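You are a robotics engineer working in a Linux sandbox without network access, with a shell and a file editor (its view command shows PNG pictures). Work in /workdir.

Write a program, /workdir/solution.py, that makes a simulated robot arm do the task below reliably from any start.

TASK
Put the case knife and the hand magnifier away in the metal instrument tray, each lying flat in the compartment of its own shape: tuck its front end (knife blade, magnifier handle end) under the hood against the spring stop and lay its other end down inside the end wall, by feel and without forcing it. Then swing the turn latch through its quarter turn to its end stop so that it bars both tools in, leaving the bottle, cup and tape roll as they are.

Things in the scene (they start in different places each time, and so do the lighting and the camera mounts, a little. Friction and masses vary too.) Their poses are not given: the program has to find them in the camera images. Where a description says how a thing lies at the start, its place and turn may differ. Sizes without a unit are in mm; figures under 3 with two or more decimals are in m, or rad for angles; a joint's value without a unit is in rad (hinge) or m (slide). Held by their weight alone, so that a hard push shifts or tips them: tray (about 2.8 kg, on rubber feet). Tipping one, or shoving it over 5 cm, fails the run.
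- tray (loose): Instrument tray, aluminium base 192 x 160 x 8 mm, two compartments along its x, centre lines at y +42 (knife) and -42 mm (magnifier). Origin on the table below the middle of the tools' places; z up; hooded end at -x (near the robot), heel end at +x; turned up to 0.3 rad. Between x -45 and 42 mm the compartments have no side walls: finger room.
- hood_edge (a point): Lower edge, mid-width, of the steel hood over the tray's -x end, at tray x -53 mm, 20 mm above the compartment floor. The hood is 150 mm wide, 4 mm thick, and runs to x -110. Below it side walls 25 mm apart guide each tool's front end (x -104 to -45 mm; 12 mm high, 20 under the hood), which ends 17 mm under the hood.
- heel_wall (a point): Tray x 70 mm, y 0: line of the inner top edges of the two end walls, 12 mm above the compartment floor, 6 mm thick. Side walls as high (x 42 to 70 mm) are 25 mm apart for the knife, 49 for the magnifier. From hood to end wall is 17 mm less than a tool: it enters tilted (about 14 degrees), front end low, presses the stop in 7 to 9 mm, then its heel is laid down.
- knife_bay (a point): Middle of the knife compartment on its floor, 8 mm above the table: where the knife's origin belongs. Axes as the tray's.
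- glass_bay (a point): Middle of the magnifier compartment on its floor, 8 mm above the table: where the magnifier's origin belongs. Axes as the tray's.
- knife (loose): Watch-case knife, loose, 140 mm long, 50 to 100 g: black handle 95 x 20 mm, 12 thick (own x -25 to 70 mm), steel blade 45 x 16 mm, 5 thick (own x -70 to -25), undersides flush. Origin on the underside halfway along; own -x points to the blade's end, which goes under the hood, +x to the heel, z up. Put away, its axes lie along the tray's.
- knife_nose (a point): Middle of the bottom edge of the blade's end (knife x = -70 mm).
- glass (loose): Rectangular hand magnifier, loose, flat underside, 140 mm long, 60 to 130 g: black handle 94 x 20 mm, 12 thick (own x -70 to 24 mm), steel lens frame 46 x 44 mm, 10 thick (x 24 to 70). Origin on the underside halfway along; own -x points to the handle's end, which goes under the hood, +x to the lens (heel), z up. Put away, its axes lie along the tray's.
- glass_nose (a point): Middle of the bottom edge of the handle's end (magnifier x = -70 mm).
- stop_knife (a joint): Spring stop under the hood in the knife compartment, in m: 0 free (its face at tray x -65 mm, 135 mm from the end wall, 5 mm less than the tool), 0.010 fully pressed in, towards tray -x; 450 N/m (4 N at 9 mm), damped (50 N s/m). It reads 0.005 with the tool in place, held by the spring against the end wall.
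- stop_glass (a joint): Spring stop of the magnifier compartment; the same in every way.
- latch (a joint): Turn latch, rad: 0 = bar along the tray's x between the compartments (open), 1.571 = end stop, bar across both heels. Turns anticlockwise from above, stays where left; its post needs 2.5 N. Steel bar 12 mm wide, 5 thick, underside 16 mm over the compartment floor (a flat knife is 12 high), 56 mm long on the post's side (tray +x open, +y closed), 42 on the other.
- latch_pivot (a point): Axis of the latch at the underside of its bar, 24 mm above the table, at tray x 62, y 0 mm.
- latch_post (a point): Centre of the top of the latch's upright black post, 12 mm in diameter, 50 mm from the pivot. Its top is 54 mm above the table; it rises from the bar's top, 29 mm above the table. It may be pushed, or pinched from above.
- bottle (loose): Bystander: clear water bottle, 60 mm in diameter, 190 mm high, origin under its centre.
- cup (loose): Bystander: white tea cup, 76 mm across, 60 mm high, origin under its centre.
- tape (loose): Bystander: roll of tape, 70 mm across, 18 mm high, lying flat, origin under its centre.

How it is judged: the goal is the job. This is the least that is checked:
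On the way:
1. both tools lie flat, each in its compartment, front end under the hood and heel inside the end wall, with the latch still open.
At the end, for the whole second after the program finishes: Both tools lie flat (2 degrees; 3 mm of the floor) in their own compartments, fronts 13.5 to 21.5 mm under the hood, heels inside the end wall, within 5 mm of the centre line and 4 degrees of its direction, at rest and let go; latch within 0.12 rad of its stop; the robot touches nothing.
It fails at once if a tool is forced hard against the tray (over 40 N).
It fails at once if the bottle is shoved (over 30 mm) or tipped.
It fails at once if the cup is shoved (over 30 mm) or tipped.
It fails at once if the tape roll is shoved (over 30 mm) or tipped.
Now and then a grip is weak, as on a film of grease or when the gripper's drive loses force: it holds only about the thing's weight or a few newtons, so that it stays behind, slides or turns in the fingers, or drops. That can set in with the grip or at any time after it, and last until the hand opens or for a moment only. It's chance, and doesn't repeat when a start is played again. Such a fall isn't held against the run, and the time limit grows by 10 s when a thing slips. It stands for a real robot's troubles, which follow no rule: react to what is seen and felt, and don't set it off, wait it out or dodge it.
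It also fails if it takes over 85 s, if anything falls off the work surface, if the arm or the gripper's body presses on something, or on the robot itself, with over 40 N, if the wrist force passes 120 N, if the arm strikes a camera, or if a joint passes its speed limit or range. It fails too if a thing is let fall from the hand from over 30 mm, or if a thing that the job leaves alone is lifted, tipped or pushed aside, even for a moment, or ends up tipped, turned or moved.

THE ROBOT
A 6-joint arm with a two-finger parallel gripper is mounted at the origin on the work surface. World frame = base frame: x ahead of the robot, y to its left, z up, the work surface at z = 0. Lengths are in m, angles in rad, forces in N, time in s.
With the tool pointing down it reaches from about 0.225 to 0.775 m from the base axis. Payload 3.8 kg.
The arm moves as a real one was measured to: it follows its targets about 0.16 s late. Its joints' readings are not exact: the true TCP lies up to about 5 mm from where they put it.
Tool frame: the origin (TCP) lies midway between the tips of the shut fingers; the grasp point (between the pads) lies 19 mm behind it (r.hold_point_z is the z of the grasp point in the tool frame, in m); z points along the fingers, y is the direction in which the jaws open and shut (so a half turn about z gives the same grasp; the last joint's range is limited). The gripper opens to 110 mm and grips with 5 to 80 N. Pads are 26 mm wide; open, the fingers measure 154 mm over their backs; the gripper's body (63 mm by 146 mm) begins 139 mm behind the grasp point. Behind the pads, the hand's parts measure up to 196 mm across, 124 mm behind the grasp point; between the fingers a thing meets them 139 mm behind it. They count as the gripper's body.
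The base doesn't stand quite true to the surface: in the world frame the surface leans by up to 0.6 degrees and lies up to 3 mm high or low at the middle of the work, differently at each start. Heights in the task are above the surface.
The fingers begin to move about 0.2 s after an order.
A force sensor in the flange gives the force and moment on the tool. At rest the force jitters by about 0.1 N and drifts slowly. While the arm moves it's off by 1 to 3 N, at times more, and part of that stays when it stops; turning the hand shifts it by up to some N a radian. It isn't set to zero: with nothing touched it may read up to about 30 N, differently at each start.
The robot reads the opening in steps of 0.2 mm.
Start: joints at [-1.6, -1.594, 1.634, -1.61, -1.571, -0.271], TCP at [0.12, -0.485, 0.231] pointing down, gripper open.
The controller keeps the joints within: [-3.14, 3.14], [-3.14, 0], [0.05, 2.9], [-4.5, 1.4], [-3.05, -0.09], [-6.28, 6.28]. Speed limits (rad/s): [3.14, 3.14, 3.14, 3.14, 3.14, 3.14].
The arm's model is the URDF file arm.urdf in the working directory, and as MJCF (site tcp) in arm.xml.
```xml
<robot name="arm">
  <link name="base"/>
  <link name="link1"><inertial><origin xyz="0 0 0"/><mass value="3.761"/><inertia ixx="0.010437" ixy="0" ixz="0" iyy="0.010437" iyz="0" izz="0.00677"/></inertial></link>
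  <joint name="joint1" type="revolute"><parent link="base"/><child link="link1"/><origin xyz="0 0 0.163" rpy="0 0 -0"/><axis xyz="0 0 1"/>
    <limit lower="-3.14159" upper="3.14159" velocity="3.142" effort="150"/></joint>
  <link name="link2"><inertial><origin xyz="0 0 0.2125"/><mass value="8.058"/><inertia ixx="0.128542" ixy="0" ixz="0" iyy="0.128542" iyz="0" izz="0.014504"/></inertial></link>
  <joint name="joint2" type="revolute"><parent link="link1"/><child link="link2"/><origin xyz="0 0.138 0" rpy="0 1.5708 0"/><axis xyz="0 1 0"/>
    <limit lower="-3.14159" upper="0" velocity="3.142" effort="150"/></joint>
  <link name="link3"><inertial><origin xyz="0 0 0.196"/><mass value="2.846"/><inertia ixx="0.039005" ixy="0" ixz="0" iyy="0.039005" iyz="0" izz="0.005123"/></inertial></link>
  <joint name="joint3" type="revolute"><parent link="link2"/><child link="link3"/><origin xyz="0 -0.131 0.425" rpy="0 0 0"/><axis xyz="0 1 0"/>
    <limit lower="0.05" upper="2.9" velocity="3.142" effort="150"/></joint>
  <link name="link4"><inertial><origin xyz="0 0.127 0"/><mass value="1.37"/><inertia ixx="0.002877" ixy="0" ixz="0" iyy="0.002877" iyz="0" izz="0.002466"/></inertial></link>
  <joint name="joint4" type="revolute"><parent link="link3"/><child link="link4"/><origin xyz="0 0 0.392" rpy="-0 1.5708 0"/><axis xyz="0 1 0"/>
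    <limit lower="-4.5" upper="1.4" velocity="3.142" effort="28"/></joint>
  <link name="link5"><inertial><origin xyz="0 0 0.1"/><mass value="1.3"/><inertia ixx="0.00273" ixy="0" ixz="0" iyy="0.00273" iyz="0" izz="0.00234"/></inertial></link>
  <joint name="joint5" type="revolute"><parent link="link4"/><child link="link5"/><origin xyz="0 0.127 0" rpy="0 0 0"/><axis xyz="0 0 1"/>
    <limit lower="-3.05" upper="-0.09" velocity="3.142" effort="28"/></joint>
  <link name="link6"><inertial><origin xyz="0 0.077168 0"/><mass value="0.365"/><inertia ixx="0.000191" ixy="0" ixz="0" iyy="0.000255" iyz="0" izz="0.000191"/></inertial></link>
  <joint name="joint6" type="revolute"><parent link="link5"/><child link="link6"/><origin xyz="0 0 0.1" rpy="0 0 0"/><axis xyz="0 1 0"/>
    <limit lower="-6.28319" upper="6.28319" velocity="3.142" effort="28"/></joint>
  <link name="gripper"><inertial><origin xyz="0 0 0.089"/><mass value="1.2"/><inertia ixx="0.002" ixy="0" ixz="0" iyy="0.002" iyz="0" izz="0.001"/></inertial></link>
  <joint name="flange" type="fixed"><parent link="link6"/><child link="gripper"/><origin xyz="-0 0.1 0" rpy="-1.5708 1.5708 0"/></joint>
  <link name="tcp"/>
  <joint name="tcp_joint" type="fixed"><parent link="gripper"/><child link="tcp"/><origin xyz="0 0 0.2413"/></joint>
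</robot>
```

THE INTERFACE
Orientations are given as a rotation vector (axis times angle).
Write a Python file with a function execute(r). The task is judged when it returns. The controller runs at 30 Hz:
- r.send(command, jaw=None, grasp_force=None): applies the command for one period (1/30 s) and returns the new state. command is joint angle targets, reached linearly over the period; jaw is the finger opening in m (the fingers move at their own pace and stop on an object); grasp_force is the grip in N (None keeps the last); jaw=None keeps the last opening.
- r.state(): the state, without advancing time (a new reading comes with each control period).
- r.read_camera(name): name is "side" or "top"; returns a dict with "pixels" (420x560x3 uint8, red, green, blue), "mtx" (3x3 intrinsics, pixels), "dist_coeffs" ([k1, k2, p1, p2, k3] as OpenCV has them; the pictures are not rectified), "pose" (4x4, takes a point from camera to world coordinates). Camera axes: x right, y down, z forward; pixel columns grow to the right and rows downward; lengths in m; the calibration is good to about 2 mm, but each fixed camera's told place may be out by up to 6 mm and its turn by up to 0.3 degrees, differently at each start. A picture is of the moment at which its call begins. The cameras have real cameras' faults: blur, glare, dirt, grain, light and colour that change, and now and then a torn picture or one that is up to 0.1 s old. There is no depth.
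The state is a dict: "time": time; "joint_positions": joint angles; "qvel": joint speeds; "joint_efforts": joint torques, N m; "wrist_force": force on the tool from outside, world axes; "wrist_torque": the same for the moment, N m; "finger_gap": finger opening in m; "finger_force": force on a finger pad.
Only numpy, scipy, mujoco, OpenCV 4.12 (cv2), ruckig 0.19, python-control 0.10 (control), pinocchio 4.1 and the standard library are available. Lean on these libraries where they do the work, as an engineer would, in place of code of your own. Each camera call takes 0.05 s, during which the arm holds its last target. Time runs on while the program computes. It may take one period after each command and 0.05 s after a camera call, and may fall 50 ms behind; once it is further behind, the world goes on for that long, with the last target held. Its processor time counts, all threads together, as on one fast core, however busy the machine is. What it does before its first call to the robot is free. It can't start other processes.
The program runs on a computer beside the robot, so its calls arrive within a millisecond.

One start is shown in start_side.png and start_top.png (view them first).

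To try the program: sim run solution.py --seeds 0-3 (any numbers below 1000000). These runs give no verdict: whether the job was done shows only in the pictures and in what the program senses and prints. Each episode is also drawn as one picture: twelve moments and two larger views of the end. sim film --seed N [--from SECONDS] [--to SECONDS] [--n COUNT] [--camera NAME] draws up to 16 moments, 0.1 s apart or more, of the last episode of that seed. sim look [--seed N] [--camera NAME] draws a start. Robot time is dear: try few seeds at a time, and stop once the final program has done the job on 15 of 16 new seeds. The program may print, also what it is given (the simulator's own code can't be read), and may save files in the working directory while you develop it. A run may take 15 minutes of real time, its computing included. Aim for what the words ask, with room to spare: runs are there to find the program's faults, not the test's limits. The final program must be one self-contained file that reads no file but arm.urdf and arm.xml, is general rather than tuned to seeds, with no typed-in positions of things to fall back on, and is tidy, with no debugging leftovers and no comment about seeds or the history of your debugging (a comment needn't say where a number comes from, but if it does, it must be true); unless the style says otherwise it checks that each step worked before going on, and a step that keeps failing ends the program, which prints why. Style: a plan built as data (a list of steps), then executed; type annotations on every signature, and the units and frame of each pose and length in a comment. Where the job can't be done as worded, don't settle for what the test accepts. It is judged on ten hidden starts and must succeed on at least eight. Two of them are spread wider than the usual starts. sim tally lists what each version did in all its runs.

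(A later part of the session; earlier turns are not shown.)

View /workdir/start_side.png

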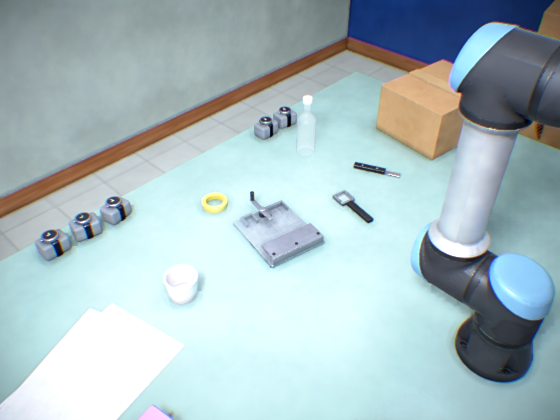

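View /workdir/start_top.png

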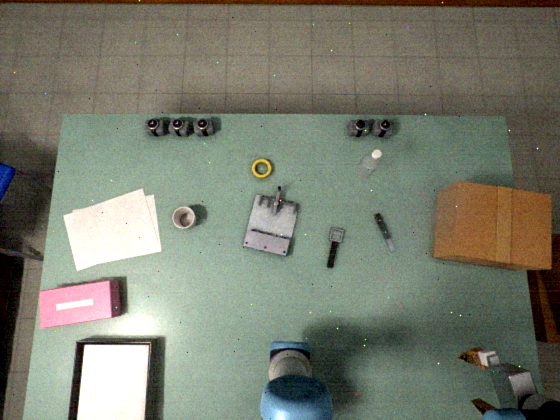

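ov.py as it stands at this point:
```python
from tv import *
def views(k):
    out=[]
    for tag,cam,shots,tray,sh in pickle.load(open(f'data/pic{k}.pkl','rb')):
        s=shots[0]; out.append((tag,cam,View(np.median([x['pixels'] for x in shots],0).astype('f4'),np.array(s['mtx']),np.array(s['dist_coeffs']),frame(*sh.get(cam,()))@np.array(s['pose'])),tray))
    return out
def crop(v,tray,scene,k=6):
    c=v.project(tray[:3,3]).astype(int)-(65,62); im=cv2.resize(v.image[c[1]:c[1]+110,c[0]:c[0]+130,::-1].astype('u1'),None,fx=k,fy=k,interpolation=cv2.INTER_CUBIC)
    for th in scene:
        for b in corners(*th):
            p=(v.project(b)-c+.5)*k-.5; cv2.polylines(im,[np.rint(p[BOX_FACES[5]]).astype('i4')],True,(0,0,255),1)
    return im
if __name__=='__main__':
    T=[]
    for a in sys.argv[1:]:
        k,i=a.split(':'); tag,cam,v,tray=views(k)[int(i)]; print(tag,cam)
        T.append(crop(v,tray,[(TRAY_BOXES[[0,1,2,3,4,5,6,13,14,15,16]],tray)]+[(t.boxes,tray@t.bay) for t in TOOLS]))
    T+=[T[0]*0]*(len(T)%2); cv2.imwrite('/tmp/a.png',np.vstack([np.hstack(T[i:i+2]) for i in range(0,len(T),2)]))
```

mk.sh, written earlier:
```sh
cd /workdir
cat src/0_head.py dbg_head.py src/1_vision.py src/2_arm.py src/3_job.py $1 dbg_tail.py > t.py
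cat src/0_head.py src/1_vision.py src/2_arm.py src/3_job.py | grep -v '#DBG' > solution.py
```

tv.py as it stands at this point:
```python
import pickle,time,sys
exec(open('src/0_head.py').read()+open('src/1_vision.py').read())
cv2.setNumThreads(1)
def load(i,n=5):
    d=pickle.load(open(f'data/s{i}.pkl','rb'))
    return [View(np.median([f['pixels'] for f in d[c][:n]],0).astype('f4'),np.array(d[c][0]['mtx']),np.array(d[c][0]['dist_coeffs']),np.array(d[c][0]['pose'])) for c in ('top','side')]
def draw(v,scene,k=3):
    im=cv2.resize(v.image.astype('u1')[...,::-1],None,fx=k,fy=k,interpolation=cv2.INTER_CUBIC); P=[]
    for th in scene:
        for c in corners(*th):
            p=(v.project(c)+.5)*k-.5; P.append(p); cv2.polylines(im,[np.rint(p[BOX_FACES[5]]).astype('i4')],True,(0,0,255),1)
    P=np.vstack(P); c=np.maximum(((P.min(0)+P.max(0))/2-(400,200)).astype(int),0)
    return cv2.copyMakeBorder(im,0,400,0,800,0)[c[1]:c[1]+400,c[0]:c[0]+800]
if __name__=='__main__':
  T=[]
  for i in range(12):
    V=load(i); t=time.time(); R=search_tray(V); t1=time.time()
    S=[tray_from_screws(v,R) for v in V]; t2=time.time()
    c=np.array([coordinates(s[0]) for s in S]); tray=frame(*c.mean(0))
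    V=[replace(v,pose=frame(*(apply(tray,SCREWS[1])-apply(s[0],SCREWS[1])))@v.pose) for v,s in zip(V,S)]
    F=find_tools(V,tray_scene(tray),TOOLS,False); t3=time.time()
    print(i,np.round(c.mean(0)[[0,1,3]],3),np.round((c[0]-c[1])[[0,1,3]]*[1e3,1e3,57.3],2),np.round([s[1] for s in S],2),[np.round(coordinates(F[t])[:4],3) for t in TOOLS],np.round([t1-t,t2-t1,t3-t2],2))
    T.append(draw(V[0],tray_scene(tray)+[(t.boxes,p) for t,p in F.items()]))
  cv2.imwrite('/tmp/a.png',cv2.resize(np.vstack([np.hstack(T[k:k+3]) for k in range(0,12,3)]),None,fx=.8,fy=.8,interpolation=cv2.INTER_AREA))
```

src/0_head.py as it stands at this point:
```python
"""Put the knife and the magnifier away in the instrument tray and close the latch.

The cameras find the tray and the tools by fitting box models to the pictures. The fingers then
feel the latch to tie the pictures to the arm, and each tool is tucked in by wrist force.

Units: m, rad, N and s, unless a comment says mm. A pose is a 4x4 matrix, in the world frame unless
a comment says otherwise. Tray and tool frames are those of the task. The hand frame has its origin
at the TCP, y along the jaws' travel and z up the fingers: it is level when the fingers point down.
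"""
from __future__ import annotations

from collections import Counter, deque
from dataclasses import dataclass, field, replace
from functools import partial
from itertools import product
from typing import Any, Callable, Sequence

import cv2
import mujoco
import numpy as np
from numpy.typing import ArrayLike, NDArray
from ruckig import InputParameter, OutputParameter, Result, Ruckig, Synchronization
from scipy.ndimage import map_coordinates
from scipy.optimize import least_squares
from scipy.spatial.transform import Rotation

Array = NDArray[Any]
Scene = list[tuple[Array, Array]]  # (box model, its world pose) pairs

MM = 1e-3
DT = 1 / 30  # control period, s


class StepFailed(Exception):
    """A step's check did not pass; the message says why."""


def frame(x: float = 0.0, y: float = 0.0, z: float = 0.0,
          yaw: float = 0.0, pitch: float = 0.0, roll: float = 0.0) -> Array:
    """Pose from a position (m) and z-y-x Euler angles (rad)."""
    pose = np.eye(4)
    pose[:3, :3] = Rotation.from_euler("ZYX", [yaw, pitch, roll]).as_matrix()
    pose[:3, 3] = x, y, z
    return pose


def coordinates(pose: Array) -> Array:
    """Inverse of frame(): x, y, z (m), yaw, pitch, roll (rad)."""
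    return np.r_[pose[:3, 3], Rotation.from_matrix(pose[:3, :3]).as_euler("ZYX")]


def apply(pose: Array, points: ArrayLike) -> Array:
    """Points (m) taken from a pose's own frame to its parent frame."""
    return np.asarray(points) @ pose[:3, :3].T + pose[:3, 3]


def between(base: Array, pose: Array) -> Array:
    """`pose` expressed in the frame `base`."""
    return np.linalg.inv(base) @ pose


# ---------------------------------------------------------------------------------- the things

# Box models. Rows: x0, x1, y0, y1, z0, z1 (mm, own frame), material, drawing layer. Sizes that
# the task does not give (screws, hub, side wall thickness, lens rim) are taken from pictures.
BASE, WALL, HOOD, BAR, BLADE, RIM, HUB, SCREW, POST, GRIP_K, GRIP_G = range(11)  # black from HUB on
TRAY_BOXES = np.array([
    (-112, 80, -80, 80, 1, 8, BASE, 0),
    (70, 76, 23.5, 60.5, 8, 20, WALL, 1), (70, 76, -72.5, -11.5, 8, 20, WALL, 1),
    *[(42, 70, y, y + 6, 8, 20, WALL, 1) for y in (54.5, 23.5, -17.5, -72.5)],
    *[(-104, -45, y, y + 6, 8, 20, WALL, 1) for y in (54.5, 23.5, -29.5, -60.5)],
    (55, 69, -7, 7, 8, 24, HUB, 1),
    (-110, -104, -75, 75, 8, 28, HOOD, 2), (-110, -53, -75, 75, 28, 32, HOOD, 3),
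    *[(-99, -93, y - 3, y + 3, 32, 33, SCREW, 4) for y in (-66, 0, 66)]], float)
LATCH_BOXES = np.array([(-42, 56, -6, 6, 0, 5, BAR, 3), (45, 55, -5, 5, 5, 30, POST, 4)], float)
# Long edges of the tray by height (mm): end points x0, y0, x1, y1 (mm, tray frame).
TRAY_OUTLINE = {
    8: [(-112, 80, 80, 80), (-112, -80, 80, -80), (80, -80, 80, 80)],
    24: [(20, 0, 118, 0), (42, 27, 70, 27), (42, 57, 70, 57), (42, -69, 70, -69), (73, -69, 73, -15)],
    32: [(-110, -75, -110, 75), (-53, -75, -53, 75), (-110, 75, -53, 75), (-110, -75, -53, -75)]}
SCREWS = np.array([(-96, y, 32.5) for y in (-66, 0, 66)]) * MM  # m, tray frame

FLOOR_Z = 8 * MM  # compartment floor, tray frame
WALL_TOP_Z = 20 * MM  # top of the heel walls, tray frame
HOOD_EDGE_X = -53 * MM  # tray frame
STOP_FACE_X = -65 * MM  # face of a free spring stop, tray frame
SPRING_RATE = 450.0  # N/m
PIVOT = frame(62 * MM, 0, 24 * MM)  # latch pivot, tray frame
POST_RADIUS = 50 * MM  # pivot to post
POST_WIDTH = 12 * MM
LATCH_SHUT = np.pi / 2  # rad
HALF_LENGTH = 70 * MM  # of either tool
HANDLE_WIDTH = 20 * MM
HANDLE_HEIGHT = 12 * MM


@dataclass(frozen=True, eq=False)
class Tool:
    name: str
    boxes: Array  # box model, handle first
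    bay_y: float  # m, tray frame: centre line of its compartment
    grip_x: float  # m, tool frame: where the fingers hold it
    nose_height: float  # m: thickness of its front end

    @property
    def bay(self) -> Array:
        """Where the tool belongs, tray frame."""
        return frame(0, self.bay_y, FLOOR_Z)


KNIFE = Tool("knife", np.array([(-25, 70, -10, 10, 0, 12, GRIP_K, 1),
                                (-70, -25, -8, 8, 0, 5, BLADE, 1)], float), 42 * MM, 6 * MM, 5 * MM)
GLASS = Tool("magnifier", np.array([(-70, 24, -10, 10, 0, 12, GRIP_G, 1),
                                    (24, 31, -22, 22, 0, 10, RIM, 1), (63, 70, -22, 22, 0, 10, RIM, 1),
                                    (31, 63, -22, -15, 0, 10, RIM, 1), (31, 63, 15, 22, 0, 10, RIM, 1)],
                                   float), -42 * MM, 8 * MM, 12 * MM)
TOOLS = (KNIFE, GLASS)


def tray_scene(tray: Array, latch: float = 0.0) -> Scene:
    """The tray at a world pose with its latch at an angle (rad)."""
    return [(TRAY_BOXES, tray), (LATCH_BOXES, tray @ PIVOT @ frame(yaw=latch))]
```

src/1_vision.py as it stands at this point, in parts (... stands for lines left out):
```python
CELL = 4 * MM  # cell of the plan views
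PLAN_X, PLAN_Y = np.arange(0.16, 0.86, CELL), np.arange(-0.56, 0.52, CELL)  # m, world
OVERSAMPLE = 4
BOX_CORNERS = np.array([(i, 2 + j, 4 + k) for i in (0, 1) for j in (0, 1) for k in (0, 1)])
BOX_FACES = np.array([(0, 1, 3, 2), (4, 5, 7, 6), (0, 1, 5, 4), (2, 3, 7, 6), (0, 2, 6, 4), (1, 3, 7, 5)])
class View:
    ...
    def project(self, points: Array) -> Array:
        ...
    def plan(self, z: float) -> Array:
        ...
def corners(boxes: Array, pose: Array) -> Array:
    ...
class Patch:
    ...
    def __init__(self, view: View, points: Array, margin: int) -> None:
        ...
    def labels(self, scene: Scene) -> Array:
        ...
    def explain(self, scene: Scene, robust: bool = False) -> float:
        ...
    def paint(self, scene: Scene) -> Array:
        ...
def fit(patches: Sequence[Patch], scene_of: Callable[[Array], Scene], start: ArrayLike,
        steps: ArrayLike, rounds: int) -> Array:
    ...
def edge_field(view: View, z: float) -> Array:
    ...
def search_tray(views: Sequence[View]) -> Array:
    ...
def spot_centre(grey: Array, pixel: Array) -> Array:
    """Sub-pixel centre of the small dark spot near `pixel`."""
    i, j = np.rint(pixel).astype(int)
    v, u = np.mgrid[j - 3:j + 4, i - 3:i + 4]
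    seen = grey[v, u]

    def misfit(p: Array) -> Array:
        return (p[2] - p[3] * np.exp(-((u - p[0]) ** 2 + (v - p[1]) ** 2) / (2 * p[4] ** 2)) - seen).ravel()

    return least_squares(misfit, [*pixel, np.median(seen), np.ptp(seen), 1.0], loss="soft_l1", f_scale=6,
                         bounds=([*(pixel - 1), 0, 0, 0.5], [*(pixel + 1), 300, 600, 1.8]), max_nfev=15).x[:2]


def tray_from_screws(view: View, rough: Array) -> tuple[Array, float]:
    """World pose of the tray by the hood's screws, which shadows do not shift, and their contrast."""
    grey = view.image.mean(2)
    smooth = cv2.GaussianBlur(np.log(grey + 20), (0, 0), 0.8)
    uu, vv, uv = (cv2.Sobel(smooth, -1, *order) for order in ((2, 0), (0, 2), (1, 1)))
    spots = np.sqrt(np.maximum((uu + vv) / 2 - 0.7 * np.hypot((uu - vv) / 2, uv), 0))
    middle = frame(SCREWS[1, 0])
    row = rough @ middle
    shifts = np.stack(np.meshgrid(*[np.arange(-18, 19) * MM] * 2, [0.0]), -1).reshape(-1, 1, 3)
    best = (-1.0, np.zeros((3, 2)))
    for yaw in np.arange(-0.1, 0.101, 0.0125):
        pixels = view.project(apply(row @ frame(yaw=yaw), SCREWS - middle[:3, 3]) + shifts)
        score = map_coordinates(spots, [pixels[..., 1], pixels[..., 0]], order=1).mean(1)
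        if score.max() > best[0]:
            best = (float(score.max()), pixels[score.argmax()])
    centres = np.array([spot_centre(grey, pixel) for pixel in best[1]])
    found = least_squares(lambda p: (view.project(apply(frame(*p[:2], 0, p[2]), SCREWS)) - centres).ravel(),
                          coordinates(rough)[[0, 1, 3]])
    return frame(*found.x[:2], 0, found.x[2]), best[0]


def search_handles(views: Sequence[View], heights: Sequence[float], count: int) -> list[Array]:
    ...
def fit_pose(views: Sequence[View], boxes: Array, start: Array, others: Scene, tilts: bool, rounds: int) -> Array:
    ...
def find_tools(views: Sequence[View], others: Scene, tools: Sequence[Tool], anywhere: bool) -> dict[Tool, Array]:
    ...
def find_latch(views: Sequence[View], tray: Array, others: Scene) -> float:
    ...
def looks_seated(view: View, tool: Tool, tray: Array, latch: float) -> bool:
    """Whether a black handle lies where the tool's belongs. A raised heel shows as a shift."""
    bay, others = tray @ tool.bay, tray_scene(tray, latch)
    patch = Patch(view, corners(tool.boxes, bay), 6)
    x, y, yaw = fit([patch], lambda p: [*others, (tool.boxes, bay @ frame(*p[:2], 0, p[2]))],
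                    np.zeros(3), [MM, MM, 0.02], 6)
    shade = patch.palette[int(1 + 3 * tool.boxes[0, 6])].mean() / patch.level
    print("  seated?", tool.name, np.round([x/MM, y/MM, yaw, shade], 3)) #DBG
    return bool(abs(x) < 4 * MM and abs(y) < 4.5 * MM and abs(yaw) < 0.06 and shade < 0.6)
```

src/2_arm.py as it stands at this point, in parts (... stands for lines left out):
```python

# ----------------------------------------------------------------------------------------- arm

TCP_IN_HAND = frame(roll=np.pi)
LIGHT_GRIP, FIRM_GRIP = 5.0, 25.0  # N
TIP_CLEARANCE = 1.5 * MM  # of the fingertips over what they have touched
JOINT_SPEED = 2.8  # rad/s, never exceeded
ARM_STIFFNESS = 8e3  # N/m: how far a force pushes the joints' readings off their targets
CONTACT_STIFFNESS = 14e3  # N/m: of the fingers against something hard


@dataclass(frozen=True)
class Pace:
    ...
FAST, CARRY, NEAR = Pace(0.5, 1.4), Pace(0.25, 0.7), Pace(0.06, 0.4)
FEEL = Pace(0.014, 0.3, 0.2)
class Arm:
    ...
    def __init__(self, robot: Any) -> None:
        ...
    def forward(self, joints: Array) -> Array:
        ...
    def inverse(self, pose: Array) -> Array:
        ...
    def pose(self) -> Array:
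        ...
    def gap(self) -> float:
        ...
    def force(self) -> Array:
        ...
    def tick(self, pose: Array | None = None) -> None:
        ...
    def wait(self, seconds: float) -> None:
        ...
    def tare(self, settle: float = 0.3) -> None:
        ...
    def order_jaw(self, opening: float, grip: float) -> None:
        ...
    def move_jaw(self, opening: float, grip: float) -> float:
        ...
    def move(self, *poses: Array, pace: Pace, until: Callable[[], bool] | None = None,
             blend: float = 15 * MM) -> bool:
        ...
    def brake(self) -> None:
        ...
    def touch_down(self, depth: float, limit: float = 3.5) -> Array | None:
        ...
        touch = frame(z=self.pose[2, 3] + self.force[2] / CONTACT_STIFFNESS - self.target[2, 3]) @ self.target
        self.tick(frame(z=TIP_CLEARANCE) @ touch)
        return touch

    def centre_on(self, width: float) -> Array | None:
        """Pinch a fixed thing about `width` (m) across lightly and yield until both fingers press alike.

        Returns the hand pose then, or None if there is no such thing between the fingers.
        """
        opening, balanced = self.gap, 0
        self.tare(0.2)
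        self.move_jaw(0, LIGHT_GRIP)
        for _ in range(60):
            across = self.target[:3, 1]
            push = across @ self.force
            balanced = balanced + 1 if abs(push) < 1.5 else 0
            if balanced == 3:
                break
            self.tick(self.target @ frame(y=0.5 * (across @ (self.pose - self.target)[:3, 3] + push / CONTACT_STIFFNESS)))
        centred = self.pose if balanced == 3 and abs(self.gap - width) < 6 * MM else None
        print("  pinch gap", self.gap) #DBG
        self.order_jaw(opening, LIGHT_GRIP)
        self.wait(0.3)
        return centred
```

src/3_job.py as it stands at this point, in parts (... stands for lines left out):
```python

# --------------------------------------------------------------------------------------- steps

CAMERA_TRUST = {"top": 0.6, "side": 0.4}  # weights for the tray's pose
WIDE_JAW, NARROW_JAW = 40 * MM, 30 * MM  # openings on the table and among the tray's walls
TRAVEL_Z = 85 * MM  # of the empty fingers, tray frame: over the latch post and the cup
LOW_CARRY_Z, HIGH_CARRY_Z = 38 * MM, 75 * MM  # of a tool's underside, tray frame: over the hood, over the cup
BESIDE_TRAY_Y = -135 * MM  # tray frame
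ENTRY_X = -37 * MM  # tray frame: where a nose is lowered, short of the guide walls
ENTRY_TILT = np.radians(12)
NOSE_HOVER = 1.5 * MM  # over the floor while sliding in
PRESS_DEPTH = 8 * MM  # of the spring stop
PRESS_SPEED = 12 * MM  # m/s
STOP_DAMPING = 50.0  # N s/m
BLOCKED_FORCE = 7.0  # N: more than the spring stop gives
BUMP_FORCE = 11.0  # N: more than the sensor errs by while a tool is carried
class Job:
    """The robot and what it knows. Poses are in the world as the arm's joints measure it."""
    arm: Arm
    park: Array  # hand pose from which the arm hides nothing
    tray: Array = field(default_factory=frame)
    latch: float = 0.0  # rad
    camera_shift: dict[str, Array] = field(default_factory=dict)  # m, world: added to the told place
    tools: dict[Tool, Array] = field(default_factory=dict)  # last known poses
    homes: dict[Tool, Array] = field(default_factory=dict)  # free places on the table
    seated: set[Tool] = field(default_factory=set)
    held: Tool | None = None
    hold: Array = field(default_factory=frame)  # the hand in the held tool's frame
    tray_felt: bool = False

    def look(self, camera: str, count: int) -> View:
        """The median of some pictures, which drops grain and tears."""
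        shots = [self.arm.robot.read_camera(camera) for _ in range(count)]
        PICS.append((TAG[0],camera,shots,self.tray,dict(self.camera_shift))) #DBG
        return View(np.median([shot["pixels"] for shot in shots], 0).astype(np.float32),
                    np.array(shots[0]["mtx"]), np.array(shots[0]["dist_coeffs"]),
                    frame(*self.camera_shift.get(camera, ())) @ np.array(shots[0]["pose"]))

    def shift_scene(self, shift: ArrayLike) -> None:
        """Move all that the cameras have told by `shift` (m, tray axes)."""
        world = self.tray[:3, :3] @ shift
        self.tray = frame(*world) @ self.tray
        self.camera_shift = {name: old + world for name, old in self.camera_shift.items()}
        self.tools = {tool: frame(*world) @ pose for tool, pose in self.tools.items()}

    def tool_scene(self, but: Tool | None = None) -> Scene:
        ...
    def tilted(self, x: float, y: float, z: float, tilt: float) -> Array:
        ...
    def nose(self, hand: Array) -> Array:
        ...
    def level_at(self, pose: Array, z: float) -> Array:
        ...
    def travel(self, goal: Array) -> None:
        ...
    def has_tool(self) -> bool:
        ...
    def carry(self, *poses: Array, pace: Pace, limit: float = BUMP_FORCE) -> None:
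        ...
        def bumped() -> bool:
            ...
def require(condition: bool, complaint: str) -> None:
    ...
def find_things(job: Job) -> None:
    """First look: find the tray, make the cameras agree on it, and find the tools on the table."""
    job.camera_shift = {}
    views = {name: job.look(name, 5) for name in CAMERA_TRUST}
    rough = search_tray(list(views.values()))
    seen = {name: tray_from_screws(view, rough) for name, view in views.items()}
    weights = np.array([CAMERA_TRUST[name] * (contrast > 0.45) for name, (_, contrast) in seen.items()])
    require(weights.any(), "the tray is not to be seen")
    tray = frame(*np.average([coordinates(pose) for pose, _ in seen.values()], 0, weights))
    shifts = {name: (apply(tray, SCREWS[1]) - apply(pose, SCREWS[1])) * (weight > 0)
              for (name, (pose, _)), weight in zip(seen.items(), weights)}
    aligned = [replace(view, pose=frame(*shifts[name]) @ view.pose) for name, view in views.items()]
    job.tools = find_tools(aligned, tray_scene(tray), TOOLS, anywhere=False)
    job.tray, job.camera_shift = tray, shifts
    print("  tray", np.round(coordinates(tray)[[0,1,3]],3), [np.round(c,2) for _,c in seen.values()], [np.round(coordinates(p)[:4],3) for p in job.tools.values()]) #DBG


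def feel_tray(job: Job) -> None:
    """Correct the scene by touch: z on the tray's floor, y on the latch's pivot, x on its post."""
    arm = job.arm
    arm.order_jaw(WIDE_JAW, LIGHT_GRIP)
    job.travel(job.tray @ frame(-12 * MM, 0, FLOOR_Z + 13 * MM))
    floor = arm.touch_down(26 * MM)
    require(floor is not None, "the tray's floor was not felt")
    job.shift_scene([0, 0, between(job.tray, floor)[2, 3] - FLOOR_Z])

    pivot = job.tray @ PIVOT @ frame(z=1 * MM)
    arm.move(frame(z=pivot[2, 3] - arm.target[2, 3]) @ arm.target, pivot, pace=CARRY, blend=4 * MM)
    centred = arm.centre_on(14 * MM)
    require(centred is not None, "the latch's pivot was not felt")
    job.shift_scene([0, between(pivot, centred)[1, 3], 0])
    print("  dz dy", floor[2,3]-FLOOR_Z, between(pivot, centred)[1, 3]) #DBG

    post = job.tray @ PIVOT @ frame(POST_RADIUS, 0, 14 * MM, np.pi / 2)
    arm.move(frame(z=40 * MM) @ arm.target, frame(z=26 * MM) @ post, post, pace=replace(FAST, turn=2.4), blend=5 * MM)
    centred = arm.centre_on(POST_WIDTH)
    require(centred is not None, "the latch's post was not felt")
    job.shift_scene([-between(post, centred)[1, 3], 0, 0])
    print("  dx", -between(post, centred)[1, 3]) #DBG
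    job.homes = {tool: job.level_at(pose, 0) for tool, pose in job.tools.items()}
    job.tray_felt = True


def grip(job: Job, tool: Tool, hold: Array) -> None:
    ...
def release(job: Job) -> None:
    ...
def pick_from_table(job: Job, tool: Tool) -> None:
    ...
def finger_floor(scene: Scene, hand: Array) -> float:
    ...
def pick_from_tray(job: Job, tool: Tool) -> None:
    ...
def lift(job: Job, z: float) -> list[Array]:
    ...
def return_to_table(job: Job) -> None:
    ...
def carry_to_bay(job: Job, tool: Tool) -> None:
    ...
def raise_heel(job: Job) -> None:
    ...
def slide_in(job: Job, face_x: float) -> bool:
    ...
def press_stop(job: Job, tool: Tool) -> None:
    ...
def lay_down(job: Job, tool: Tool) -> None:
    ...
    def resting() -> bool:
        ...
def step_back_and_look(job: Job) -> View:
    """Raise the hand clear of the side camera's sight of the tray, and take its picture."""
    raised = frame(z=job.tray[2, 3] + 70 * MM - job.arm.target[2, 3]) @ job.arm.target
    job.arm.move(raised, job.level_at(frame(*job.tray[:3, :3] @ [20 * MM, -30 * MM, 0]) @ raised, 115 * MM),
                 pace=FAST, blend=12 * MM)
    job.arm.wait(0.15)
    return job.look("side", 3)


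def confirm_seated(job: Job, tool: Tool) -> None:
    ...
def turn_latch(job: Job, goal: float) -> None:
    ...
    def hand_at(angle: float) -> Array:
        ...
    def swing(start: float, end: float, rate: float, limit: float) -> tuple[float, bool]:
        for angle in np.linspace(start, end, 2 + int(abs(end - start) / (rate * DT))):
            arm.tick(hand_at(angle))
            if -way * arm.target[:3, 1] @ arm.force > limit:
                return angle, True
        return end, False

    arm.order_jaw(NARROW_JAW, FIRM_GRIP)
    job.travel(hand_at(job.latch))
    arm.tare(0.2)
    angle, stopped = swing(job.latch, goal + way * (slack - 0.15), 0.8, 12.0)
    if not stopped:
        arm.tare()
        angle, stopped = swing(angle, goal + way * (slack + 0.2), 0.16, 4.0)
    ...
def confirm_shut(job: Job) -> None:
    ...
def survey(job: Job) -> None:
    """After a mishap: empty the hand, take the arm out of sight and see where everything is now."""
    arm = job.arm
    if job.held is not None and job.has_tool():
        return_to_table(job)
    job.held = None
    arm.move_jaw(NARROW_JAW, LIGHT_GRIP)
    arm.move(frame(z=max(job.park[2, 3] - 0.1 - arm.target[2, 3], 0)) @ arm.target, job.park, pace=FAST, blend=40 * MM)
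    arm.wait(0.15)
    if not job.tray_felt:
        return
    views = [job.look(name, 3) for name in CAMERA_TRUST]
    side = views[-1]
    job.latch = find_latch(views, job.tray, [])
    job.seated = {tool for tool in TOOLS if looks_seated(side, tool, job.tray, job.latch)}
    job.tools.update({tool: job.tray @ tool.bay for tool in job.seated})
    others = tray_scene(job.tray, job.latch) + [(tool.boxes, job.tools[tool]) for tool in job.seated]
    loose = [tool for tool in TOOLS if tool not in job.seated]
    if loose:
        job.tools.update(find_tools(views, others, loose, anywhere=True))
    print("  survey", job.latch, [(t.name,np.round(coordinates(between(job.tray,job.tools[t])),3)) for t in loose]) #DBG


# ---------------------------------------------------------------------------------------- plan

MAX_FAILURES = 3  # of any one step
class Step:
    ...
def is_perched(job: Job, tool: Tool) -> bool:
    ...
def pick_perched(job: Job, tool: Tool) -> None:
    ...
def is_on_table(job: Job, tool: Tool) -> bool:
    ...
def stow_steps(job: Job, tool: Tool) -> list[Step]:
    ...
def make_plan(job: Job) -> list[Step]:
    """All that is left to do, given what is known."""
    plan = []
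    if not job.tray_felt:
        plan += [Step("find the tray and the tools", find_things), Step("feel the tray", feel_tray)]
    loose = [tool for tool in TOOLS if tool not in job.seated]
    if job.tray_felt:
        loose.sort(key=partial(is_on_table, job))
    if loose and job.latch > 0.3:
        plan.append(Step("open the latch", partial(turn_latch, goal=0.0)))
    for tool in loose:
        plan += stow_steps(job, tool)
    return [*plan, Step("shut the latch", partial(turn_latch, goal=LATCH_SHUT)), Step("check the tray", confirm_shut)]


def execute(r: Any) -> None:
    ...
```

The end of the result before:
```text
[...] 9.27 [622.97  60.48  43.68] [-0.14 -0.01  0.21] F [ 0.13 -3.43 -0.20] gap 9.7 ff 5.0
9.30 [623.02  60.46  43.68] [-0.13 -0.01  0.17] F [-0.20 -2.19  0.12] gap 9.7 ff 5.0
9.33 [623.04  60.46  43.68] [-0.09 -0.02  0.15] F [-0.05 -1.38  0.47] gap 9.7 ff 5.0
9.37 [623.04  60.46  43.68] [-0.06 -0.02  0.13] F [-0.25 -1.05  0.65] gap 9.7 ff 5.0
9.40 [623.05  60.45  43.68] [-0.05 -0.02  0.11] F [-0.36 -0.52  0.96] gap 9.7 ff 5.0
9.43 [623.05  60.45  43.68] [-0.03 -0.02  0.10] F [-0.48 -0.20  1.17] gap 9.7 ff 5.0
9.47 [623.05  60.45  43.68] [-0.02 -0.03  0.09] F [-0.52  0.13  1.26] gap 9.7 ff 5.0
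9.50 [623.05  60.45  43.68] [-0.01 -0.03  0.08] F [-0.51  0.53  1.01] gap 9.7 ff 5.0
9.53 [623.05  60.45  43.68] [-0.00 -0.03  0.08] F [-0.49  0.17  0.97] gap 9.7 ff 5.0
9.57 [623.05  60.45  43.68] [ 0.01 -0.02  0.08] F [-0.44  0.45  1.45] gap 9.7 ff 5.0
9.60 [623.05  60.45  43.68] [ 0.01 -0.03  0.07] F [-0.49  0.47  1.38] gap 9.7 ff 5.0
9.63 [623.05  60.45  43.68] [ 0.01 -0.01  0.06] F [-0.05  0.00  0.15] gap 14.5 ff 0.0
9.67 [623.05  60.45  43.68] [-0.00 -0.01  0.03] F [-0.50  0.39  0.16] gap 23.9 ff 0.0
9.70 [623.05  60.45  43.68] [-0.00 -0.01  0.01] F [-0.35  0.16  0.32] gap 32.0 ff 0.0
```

```bash
cd /workdir; python3 - <<'E'
def sub(f,*pairs):
    s=open(f).read()
    for a,b in pairs:
        assert a in s,a
        s=s.replace(a,b)
    open(f,'w').write(s)
open('sub.py','w').write('''def sub(f,*pairs):
    s=open(f).read()
    for a,b in pairs:
        assert a in s,a
        s=s.replace(a,b)
    open(f,'w').write(s)
''')
sub('src/0_head.py',("(-96, y, 32.5)","(-96, y, 33.5)"),("y + 3, 32, 33, SCREW","y + 3, 32, 34, SCREW"),
("POST_WIDTH = 12 * MM","POST_WIDTH = 12 * MM\nPIVOT_WIDTH = 17 * MM  # of the pivot's round head"))
sub('src/1_vision.py',("abs(x) < 4 * MM and abs(y) < 4.5 * MM and","-6 * MM < x < 3.5 * MM and -4.5 * MM < y < 6.5 * MM and"),
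("A raised heel shows as a shift.","\n\n    From the side camera a raised heel shows as a shift to +x and -y, and a shadow as the opposite.\n    "),
("belongs. \n","belongs.\n"))
sub('src/2_arm.py',('''        self.tare(0.2)
        self.move_jaw(0, LIGHT_GRIP)
        for _ in range(60):
            across = self.target[:3, 1]
''','''        across = self.target[:3, 1]
        self.tare(0.25)
        for jaw in np.arange(opening, width - 8 * MM, -PINCH_SPEED * DT):
            self.order_jaw(jaw, LIGHT_GRIP)
            self.tick()
            push = across @ self.force
            if abs(push) > 1.0 and self.state["finger_force"] > 0.2:
                self.tick(self.target @ frame(y=np.sign(push) * max(self.gap - width + 1 * MM, 0) / 2))
                break
        self.move_jaw(0, LIGHT_GRIP)
        for _ in range(60):
'''),("        Returns the hand pose then,","        The fingers close slowly and the hand gives way at first touch, lest the thing be shoved.\n        Returns the hand pose then,"),
("TIP_CLEARANCE =","PINCH_SPEED = 20 * MM  # m/s\nTIP_CLEARANCE ="))
sub('src/3_job.py',("arm.centre_on(14 * MM)","arm.centre_on(PIVOT_WIDTH)"),
('''    tools: dict[Tool, Array] = field''','''    tray_skew: dict[str, Array] = field(default_factory=dict)  # the tray as a camera shows it, tray frame
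    tools: dict[Tool, Array] = field'''),
('''    def shift_scene(''','''    def follow_tray(self, camera: str, view: View) -> None:
        """Take note if a picture shows that the tray has been nudged."""
        seen, contrast = tray_from_screws(view, self.tray)
        moved = seen @ np.linalg.inv(self.tray_skew[camera])
        print("  tray moved", np.round(coordinates(between(self.tray, moved))[[0,1,3]]*[1e3,1e3,57.3],2), round(contrast,2)) #DBG
        if contrast > SCREW_CONTRAST and np.abs(apply(moved, SCREWS) - apply(self.tray, SCREWS)).max() > 1.2 * MM:
            self.tray = moved
            self.tools.update({tool: moved @ tool.bay for tool in self.seated})

    def shift_scene('''),
("(contrast > 0.45)","(contrast > SCREW_CONTRAST)"),
("    job.tray, job.camera_shift = tray, shifts\n","    job.tray, job.camera_shift = tray, shifts\n    job.tray_skew = {name: between(tray, frame(*shifts[name]) @ pose) if weight else frame()\n                     for (name, (pose, _)), weight in zip(seen.items(), weights)}\n"),
('''    return job.look("side", 3)
''','''    view = job.look("side", 3)
    job.follow_tray("side", view)
    return view
'''),
("0.16, 4.0)","0.14, 3.0)"),
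("WIDE_JAW, NARROW_JAW =","SCREW_CONTRAST = 0.55  # least that counts as seeing the screws\nWIDE_JAW, NARROW_JAW ="),
('''        return_to_table(job)
    job.held = None
''','''        try:
            return_to_table(job)
        except StepFailed as reason:
            print(f"Setting the tool down where it is: {reason}.")
            if job.has_tool():
                arm.touch_down(HIGH_CARRY_Z)
    job.held = None
'''),
('''    side = views[-1]
''','''    side = views[-1]
    job.follow_tray("top", views[0])
'''),
('''        job.tools.update(find_tools(views, others, loose, anywhere=True))
''','''        job.tools.update(find_tools(views, others, loose, anywhere=True))
    for tool in loose:
        x, y, z, yaw, pitch, _ = np.abs(coordinates(between(job.tray @ tool.bay, job.tools[tool])))
        if x < 4 * MM and y < 5 * MM and z < 4 * MM and yaw < 0.06 and pitch < 0.035:
            job.seated.add(tool)
'''),
('''    return [*plan, Step("shut the latch", partial(turn_latch, goal=LATCH_SHUT)), Step("check the tray", confirm_shut)]''',
'''    if loose or job.latch < LATCH_SHUT - 0.05:
        plan.append(Step("shut the latch", partial(turn_latch, goal=LATCH_SHUT)))
    return [*plan, Step("check the tray", confirm_shut)]'''),
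)
sub('src/1_vision.py',("    i, j = np.rint(pixel).astype(int)\n","    i, j = np.clip(np.rint(pixel), 3, np.array(grey.shape[::-1]) - 4).astype(int)\n"))
E
sh mk.sh; sim run t.py --seeds 1-5 | grep -v '^    \[('
```

```text
seed 1: ran (49.24 s, 0.82 s of it while the program computed)
  peaks (forces smoothed over 0.04 s; joint_speed as a share of its limit): {'wrist_N': 13.03, 'joint_speed': 0.85}
  printed:
    0.0 find the tray and the tools
      tray [0.543 0.131 0.27 ] [np.float64(0.73), np.float64(0.82)] [array([ 0.418, -0.308, -0.001,  0.034]), array([ 0.532, -0.112, -0.001,  0.252])]
    1.2 feel the tray
      pinch gap 0.015399
      dz dy 0.0031197349719697277 -0.004895684467099759
      pinch gap 0.009734999999999999
      dx 0.005667361918166636
    11.5 pick up the knife
      table 0.0007338782120190155
    16.3 carry the knife to its compartment
    20.6 press the knife against its stop
      slide False True 7.5 [ 4.4  0.5 -0.4] [-73.8  -0.    1.5]
    24.0 lay the knife down
      lay True 0.0850626926185009 [-7.24927968e+01 -4.82291782e-02 -1.50504832e-01]
    26.6 check the knife
      tray moved [ 1.29 -3.13 -0.1 ] 0.81
      seated? knife [-0.562  1.698 -0.002  0.319]
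    27.8 pick up the magnifier
      table 0.002929409504027333
    31.3 carry the magnifier to its compartment
    34.5 press the magnifier against its stop
      slide False True 7.2 [ 4.2  0.7 -0.6] [-72.2   0.1   1.5]
    37.8 lay the magnifier down
      lay True 0.14692251922136154 [-72.16394468   0.37364658   2.67097238]
    39.9 check the magnifier
      tray moved [ 0.02  0.08 -0.02] 0.83
      seated? magnifier [-1.121 -0.184 -0.008  0.225]
    41.0 shut the latch
      latch True 1.6288210163510788
    46.9 check the tray
      tray moved [-0.26  0.17  0.09] 0.84
      latch seen 1.5619792564646706
      seated? knife [-0.142  1.463 -0.027  0.255]
      seated? magnifier [-0.832 -0.452 -0.021  0.227]
    Both tools are put away and the latch is shut.
    id 7960 end 47.9
seed 2: ran (57.76 s, 2.61 s of it while the program computed)
  peaks (forces smoothed over 0.04 s; joint_speed as a share of its limit): {'wrist_N': 11.46, 'joint_speed': 0.75}
  printed:
    0.0 find the tray and the tools
      tray [ 0.577  0.041 -0.251] [np.float64(0.89), np.float64(0.9)] [array([ 0.544, -0.241, -0.007, -0.148]), array([ 0.566, -0.114, -0.005, -0.18 ])]
    1.3 feel the tray
      pinch gap 0.015399
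      dz dy 0.0023465548933756988 -0.00222518661360413
      pinch gap 0.009734999999999999
      dx -0.003224097075984811
    12.3 pick up the knife
      table -0.002142314649779832
    17.0 carry the knife to its compartment
    20.6 press the knife against its stop
      slide False True 6.6 [ 4.3 -0.3  0.3] [-73.    0.    1.5]
    23.9 lay the knife down
      lay True 0.10454850820687638 [-7.14456111e+01 -2.75364655e-02  1.42346181e-01]
    26.6 check the knife
      tray moved [ 1.99 -1.45 -0.07] 0.92
      seated? knife [ 2.115  1.093 -0.024  0.335]
    27.7 pick up the magnifier
      table 0.0010219239464713467
    31.1 carry the magnifier to its compartment
    Could not carry the magnifier to its compartment: the tool slipped out of the fingers.
    31.7 look again
      tray moved [-1.71  1.41 -0.01] 0.87
      seated? knife [ 3.005 -0.222 -0.02   0.316]
      seated? magnifier [-5.286  0.501 -0.046  1.029]
      survey 0.16100591153828994 [('magnifier', array([ 0.03 , -0.153, -0.002,  0.077, -0.042,  0.   ]))]
    36.2 pick up the magnifier
      table 0.0005181762841262047
    40.3 carry the magnifier to its compartment
    42.9 press the magnifier against its stop
      slide False True 5.3 [ 4.4  0.1 -0.1] [-70.2   0.    1.5]
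    46.0 lay the magnifier down
      lay True 0.10563367915879254 [-7.01322280e+01 -6.43729808e-03  1.13504340e+00]
    48.5 check the magnifier
      tray moved [ 1.65 -1.26  0.08] 0.95
      seated? magnifier [ 1.408  1.983 -0.036  0.243]
    49.5 shut the latch
      latch True 1.652047227232053
    55.4 check the tray
      tray moved [ 0.09 -0.15 -0.09] 0.91
      latch seen 1.53674231477788
      seated? knife [ 1.197  0.985 -0.032  0.314]
      seated? magnifier [-0.186  2.068 -0.039  0.302]
    Both tools are put away and the latch is shut.
    id 1152 end 56.4
seed 3: stopped at 85.00 s: out of time (85.0 s, 5.24 s of it while the program computed)
  peaks (forces smoothed over 0.04 s; joint_speed as a share of its limit): {'wrist_N': 12.08, 'joint_speed': 0.84}
  printed:
    0.0 find the tray and the tools
      tray [0.575 0.159 0.049] [np.float64(0.76), np.float64(0.98)] [array([ 0.479, -0.286, -0.   , -0.136]), array([ 0.523, -0.128, -0.   ,  0.132])]
    1.2 feel the tray
      pinch gap 0.015576
      dz dy 0.000697620877148853 0.0046757623942149384
      pinch gap 0.009911999999999999
      dx 0.0030989717313312237
    12.2 pick up the knife
      table -0.0024254869877243443
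    17.1 carry the knife to its compartment
    21.5 press the knife against its stop
      slide False True 10.6 [ 4.3  0.7 -0.6] [-77.   -0.    1.5]
    25.1 lay the knife down
      lay True 0.10859912491271066 [-7.54169657e+01 -5.91574995e-02  1.45565020e-01]
    27.8 check the knife
      tray moved [ 0.34 -0.52 -0.07] 1.0
      seated? knife [ 3.511  0.231 -0.047  0.273]
    Could not check the knife: it does not lie in its compartment.
    28.9 look again
      tray moved [ 0.07  0.08 -0.  ] 0.8
      seated? knife [ 3.502  0.322 -0.044  0.295]
      seated? magnifier [-8.748  8.433  0.033  0.896]
      survey 0.08132463144486424 [('knife', array([ 0.003,  0.042,  0.005, -0.009, -0.071,  0.   ])), ('magnifier', array([-0.066, -0.284,  0.   ,  0.098, -0.027,  0.   ]))]
    33.1 grip the knife anew
    37.5 raise the knife's heel
    38.3 press the knife against its stop
      slide True False -6.7 [6.6 0.3 1.9] [-58.6   0.2   1.6]
      slide True False -2.7 [ 6.8  0.9 -1.3] [-63.8   3.2   0.4]
      slide True False -21.2 [ 6.7 -0.6  0.3] [-44.2  -3.    1.5]
    Could not press the knife against its stop: the nose does not go into the guide.
    43.5 look again
    Setting the tool down where it is: the tool slipped out of the fingers.
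      tray moved [20.71  2.36 -2.42] 0.56
      seated? knife [ 6.833  2.395 -0.078  0.919]
      seated? magnifier [-8.696e+00  1.207e+00  8.000e-03  8.790e-01]
      survey 0.07948141115915432 [('knife', array([ 0.081, -0.111,  0.003, -2.218,  0.023,  0.   ])), ('magnifier', array([-0.075, -0.29 ,  0.   ,  0.134, -0.014, -0.   ]))]
    49.3 pick up the knife
      table 0.0017950782873267057
    54.4 carry the knife to its compartment
    60.0 press the knife against its stop
      slide False True 9.1 [ 4.2  0.5 -0.5] [-75.4   0.    1.5]
    63.6 lay the knife down
      lay True 0.11822956307716947 [-7.38346771e+01 -2.94167421e-02  1.22811222e+00]
    66.0 check the knife
      tray moved [ 0.77 -1.18 -0.16] 1.03
      seated? knife [ 4.471 -0.14  -0.046  0.312]
    Could not check the knife: it does not lie in its compartment.
    67.1 look again
      tray moved [ 0.09 -0.07 -0.04] 0.81
      seated? knife [ 4.125 -0.113 -0.044  0.259]
      seated? magnifier [-8.811  4.18  -0.062  0.891]
      survey 0.0689159869655121 [('knife', array([ 0.002,  0.041,  0.007, -0.018, -0.042,  0.   ])), ('magnifier', array([-0.075, -0.29 ,  0.   ,  0.13 , -0.013,  0.   ]))]
    70.9 grip the knife anew
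    75.3 raise the knife's heel
    76.1 press the knife against its stop
      slide True False -6.9 [5.6 0.8 1.7] [-58.2   0.7   1.5]
      slide True False -3.0 [ 6.9  3.5 -0.7] [-63.4   6.8   1.5]
      slide True False -0.5 [7.1 0.  0.5] [-66.2  -3.    1.5]
    Could not press the knife against its stop: the nose does not go into the guide.
    83.1 look again
seed 4: ran (62.43 s, 2.55 s of it while the program computed)
  peaks (forces smoothed over 0.04 s; joint_speed as a share of its limit): {'wrist_N': 12.74, 'joint_speed': 0.8}
  printed:
    0.0 find the tray and the tools
      tray [ 0.495  0.144 -0.253] [np.float64(0.85), np.float64(1.1)] [array([ 0.555, -0.386, -0.006, -0.083]), array([ 0.528, -0.161, -0.003,  0.027])]
    1.2 feel the tray
      pinch gap 0.015399
      dz dy 0.006007711101918271 0.0017337978865037407
      pinch gap 0.009734999999999999
      dx 0.005262043372932235
    11.9 pick up the knife
      table 0.0012116643962105378
    16.3 carry the knife to its compartment
    20.9 press the knife against its stop
      slide False True 11.8 [ 4.5  0.3 -0.5] [-78.2   0.    1.5]
    24.7 lay the knife down
      lay True 0.10046833692435005 [-7.66177713e+01  4.11926663e-03 -3.01927964e-01]
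    27.4 check the knife
      tray moved [ 3.96 -2.48  0.01] 1.08
      seated? knife [-1.935  2.357 -0.026  0.171]
    28.6 pick up the magnifier
      table 0.006237318875385802
    32.0 carry the magnifier to its compartment
    35.3 press the magnifier against its stop
      slide False True 6.0 [ 4.7  0.6 -2.2] [-71.    0.   -0.6]
    38.5 lay the magnifier down
      lay True 11.838050270282215 [-68.56953199   0.09948443  -0.08393023]
    Could not lay the magnifier down: the heel did not come down inside the end wall.
    39.3 look again
      tray moved [-4.    3.28  0.  ] 0.84
      seated? knife [ 2.161 -1.052 -0.014  0.192]
      seated? magnifier [ 7.595 -3.495  0.062  0.102]
      survey 0.07595712866555812 [('magnifier', array([ 0.007, -0.045,  0.015, -0.014, -0.078, -0.   ]))]
    43.8 grip the magnifier anew
    48.0 raise the magnifier's heel
    48.9 press the magnifier against its stop
      slide False True 7.3 [ 4.3 -0.4  0.6] [-72.2  -1.9   1.5]
    50.8 lay the magnifier down
      lay True 0.7804388897528481 [-72.091145    -1.9765286    2.63005055]
    52.7 check the magnifier
      tray moved [ 3.94 -3.74 -0.24] 1.07
      seated? magnifier [-0.887  0.991  0.001 -0.006]
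    53.8 shut the latch
      latch True 1.6939476924100922
    60.1 check the tray
      tray moved [0.14 0.16 0.11] 1.1
      latch seen 1.5053583127265844
      seated? knife [-1.022  2.528 -0.025  0.119]
      seated? magnifier [-0.784  1.245  0.005  0.061]
    Both tools are put away and the latch is shut.
    id 89808 end 61.1
seed 5: ran (54.6 s, 0.85 s of it while the program computed)
  peaks (forces smoothed over 0.04 s; joint_speed as a share of its limit): {'wrist_N': 13.61, 'joint_speed': 0.82}
  printed:
    0.0 find the tray and the tools
      tray [ 0.525  0.231 -0.129] [np.float64(0.71), np.float64(0.88)] [array([ 0.43 , -0.287, -0.009, -0.481]), array([ 0.477, -0.379, -0.008, -0.623])]
    1.3 feel the tray
      pinch gap 0.015399
      dz dy 0.0038123018622124617 0.0022347728053207505
      pinch gap 0.009734999999999999
      dx 0.0019843923566651434
    12.6 pick up the knife
      table -0.004931315611467773
    17.8 carry the knife to its compartment
    22.4 press the knife against its stop
      slide False True 12.2 [ 4.4  0.2 -0.2] [-78.6  -0.    1.5]
    26.2 lay the knife down
      lay True 0.09819195244360335 [-7.70404258e+01 -1.46740962e-03  3.21084648e-01]
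    28.8 check the knife
      tray moved [ 2.67 -2.   -0.11] 0.86
      seated? knife [ 1.263  1.15  -0.006  0.422]
    30.0 pick up the magnifier
      table -0.0013749837372780335
    34.5 carry the magnifier to its compartment
    39.2 press the magnifier against its stop
      slide False True 13.6 [ 4.5  0.4 -0.7] [-78.6   0.    1.5]
    43.0 lay the magnifier down
      lay True 0.2576238320883823 [-7.81797990e+01  1.71504416e-03  2.90503595e+00]
    45.0 check the magnifier
      tray moved [0.12 0.15 0.08] 0.84
      seated? magnifier [-0.648  0.128 -0.006  0.375]
    46.1 shut the latch
      latch True 1.6659840171291693
    52.3 check the tray
      tray moved [-0.04  0.06  0.02] 0.84
      latch seen 1.528663573608824
      seated? knife [ 1.13   1.236 -0.021  0.413]
      seated? magnifier [-0.917 -0.038 -0.016  0.355]
    Both tools are put away and the latch is shut.
    id 9870 end 53.2
seed 1 drawn, picture: /workdir/pics/film_22_1.png
seed 2 drawn, picture: /workdir/pics/film_22_2.png
seed 3 drawn, picture: /workdir/pics/film_22_3.png
seed 4 drawn, picture: /workdir/pics/film_22_4.png
seed 5 drawn, picture: /workdir/pics/film_22_5.png
5 run
```

```bash
cd /workdir; python3 - <<'E'
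from sub import sub
sub('src/1_vision.py',('''    found = least_squares(lambda p: (view.project(apply(frame(*p[:2], 0, p[2]), SCREWS)) - centres).ravel(),
                          coordinates(rough)[[0, 1, 3]])
    return frame(*found.x[:2], 0, found.x[2]), best[0]''','''    x, y, yaw = least_squares(lambda p: (view.project(apply(rough @ frame(*p[:2], 0, p[2]), SCREWS)) - centres).ravel(),
                              np.zeros(3)).x
    return rough @ frame(x, y, 0, yaw), best[0]'''))
E
ls data/pic*; python3 ov.py 32804:2 32804:3 89808:4 89808:5
```

View /tmp/a.png

```text
data/pic1152.pkl
data/pic7960.pkl
data/pic85235.pkl
data/pic89808.pkl
data/pic9870.pkl
data/pics.pkl
Traceback (most recent call last):
  File "/workdir/ov.py", line 16, in <module>
    k,i=a.split(':'); tag,cam,v,tray=views(k)[int(i)]; print(tag,cam)
                                     ~~~~~^^^
  File "/workdir/ov.py", line 4, in views
    for tag,cam,shots,tray,sh in pickle.load(open(f'data/pic{k}.pkl','rb')):
                                             ~~~~^^^^^^^^^^^^^^^^^^^^^^^^^
FileNotFoundError: [Errno 2] No such file or directory: 'data/pic32804.pkl'
```

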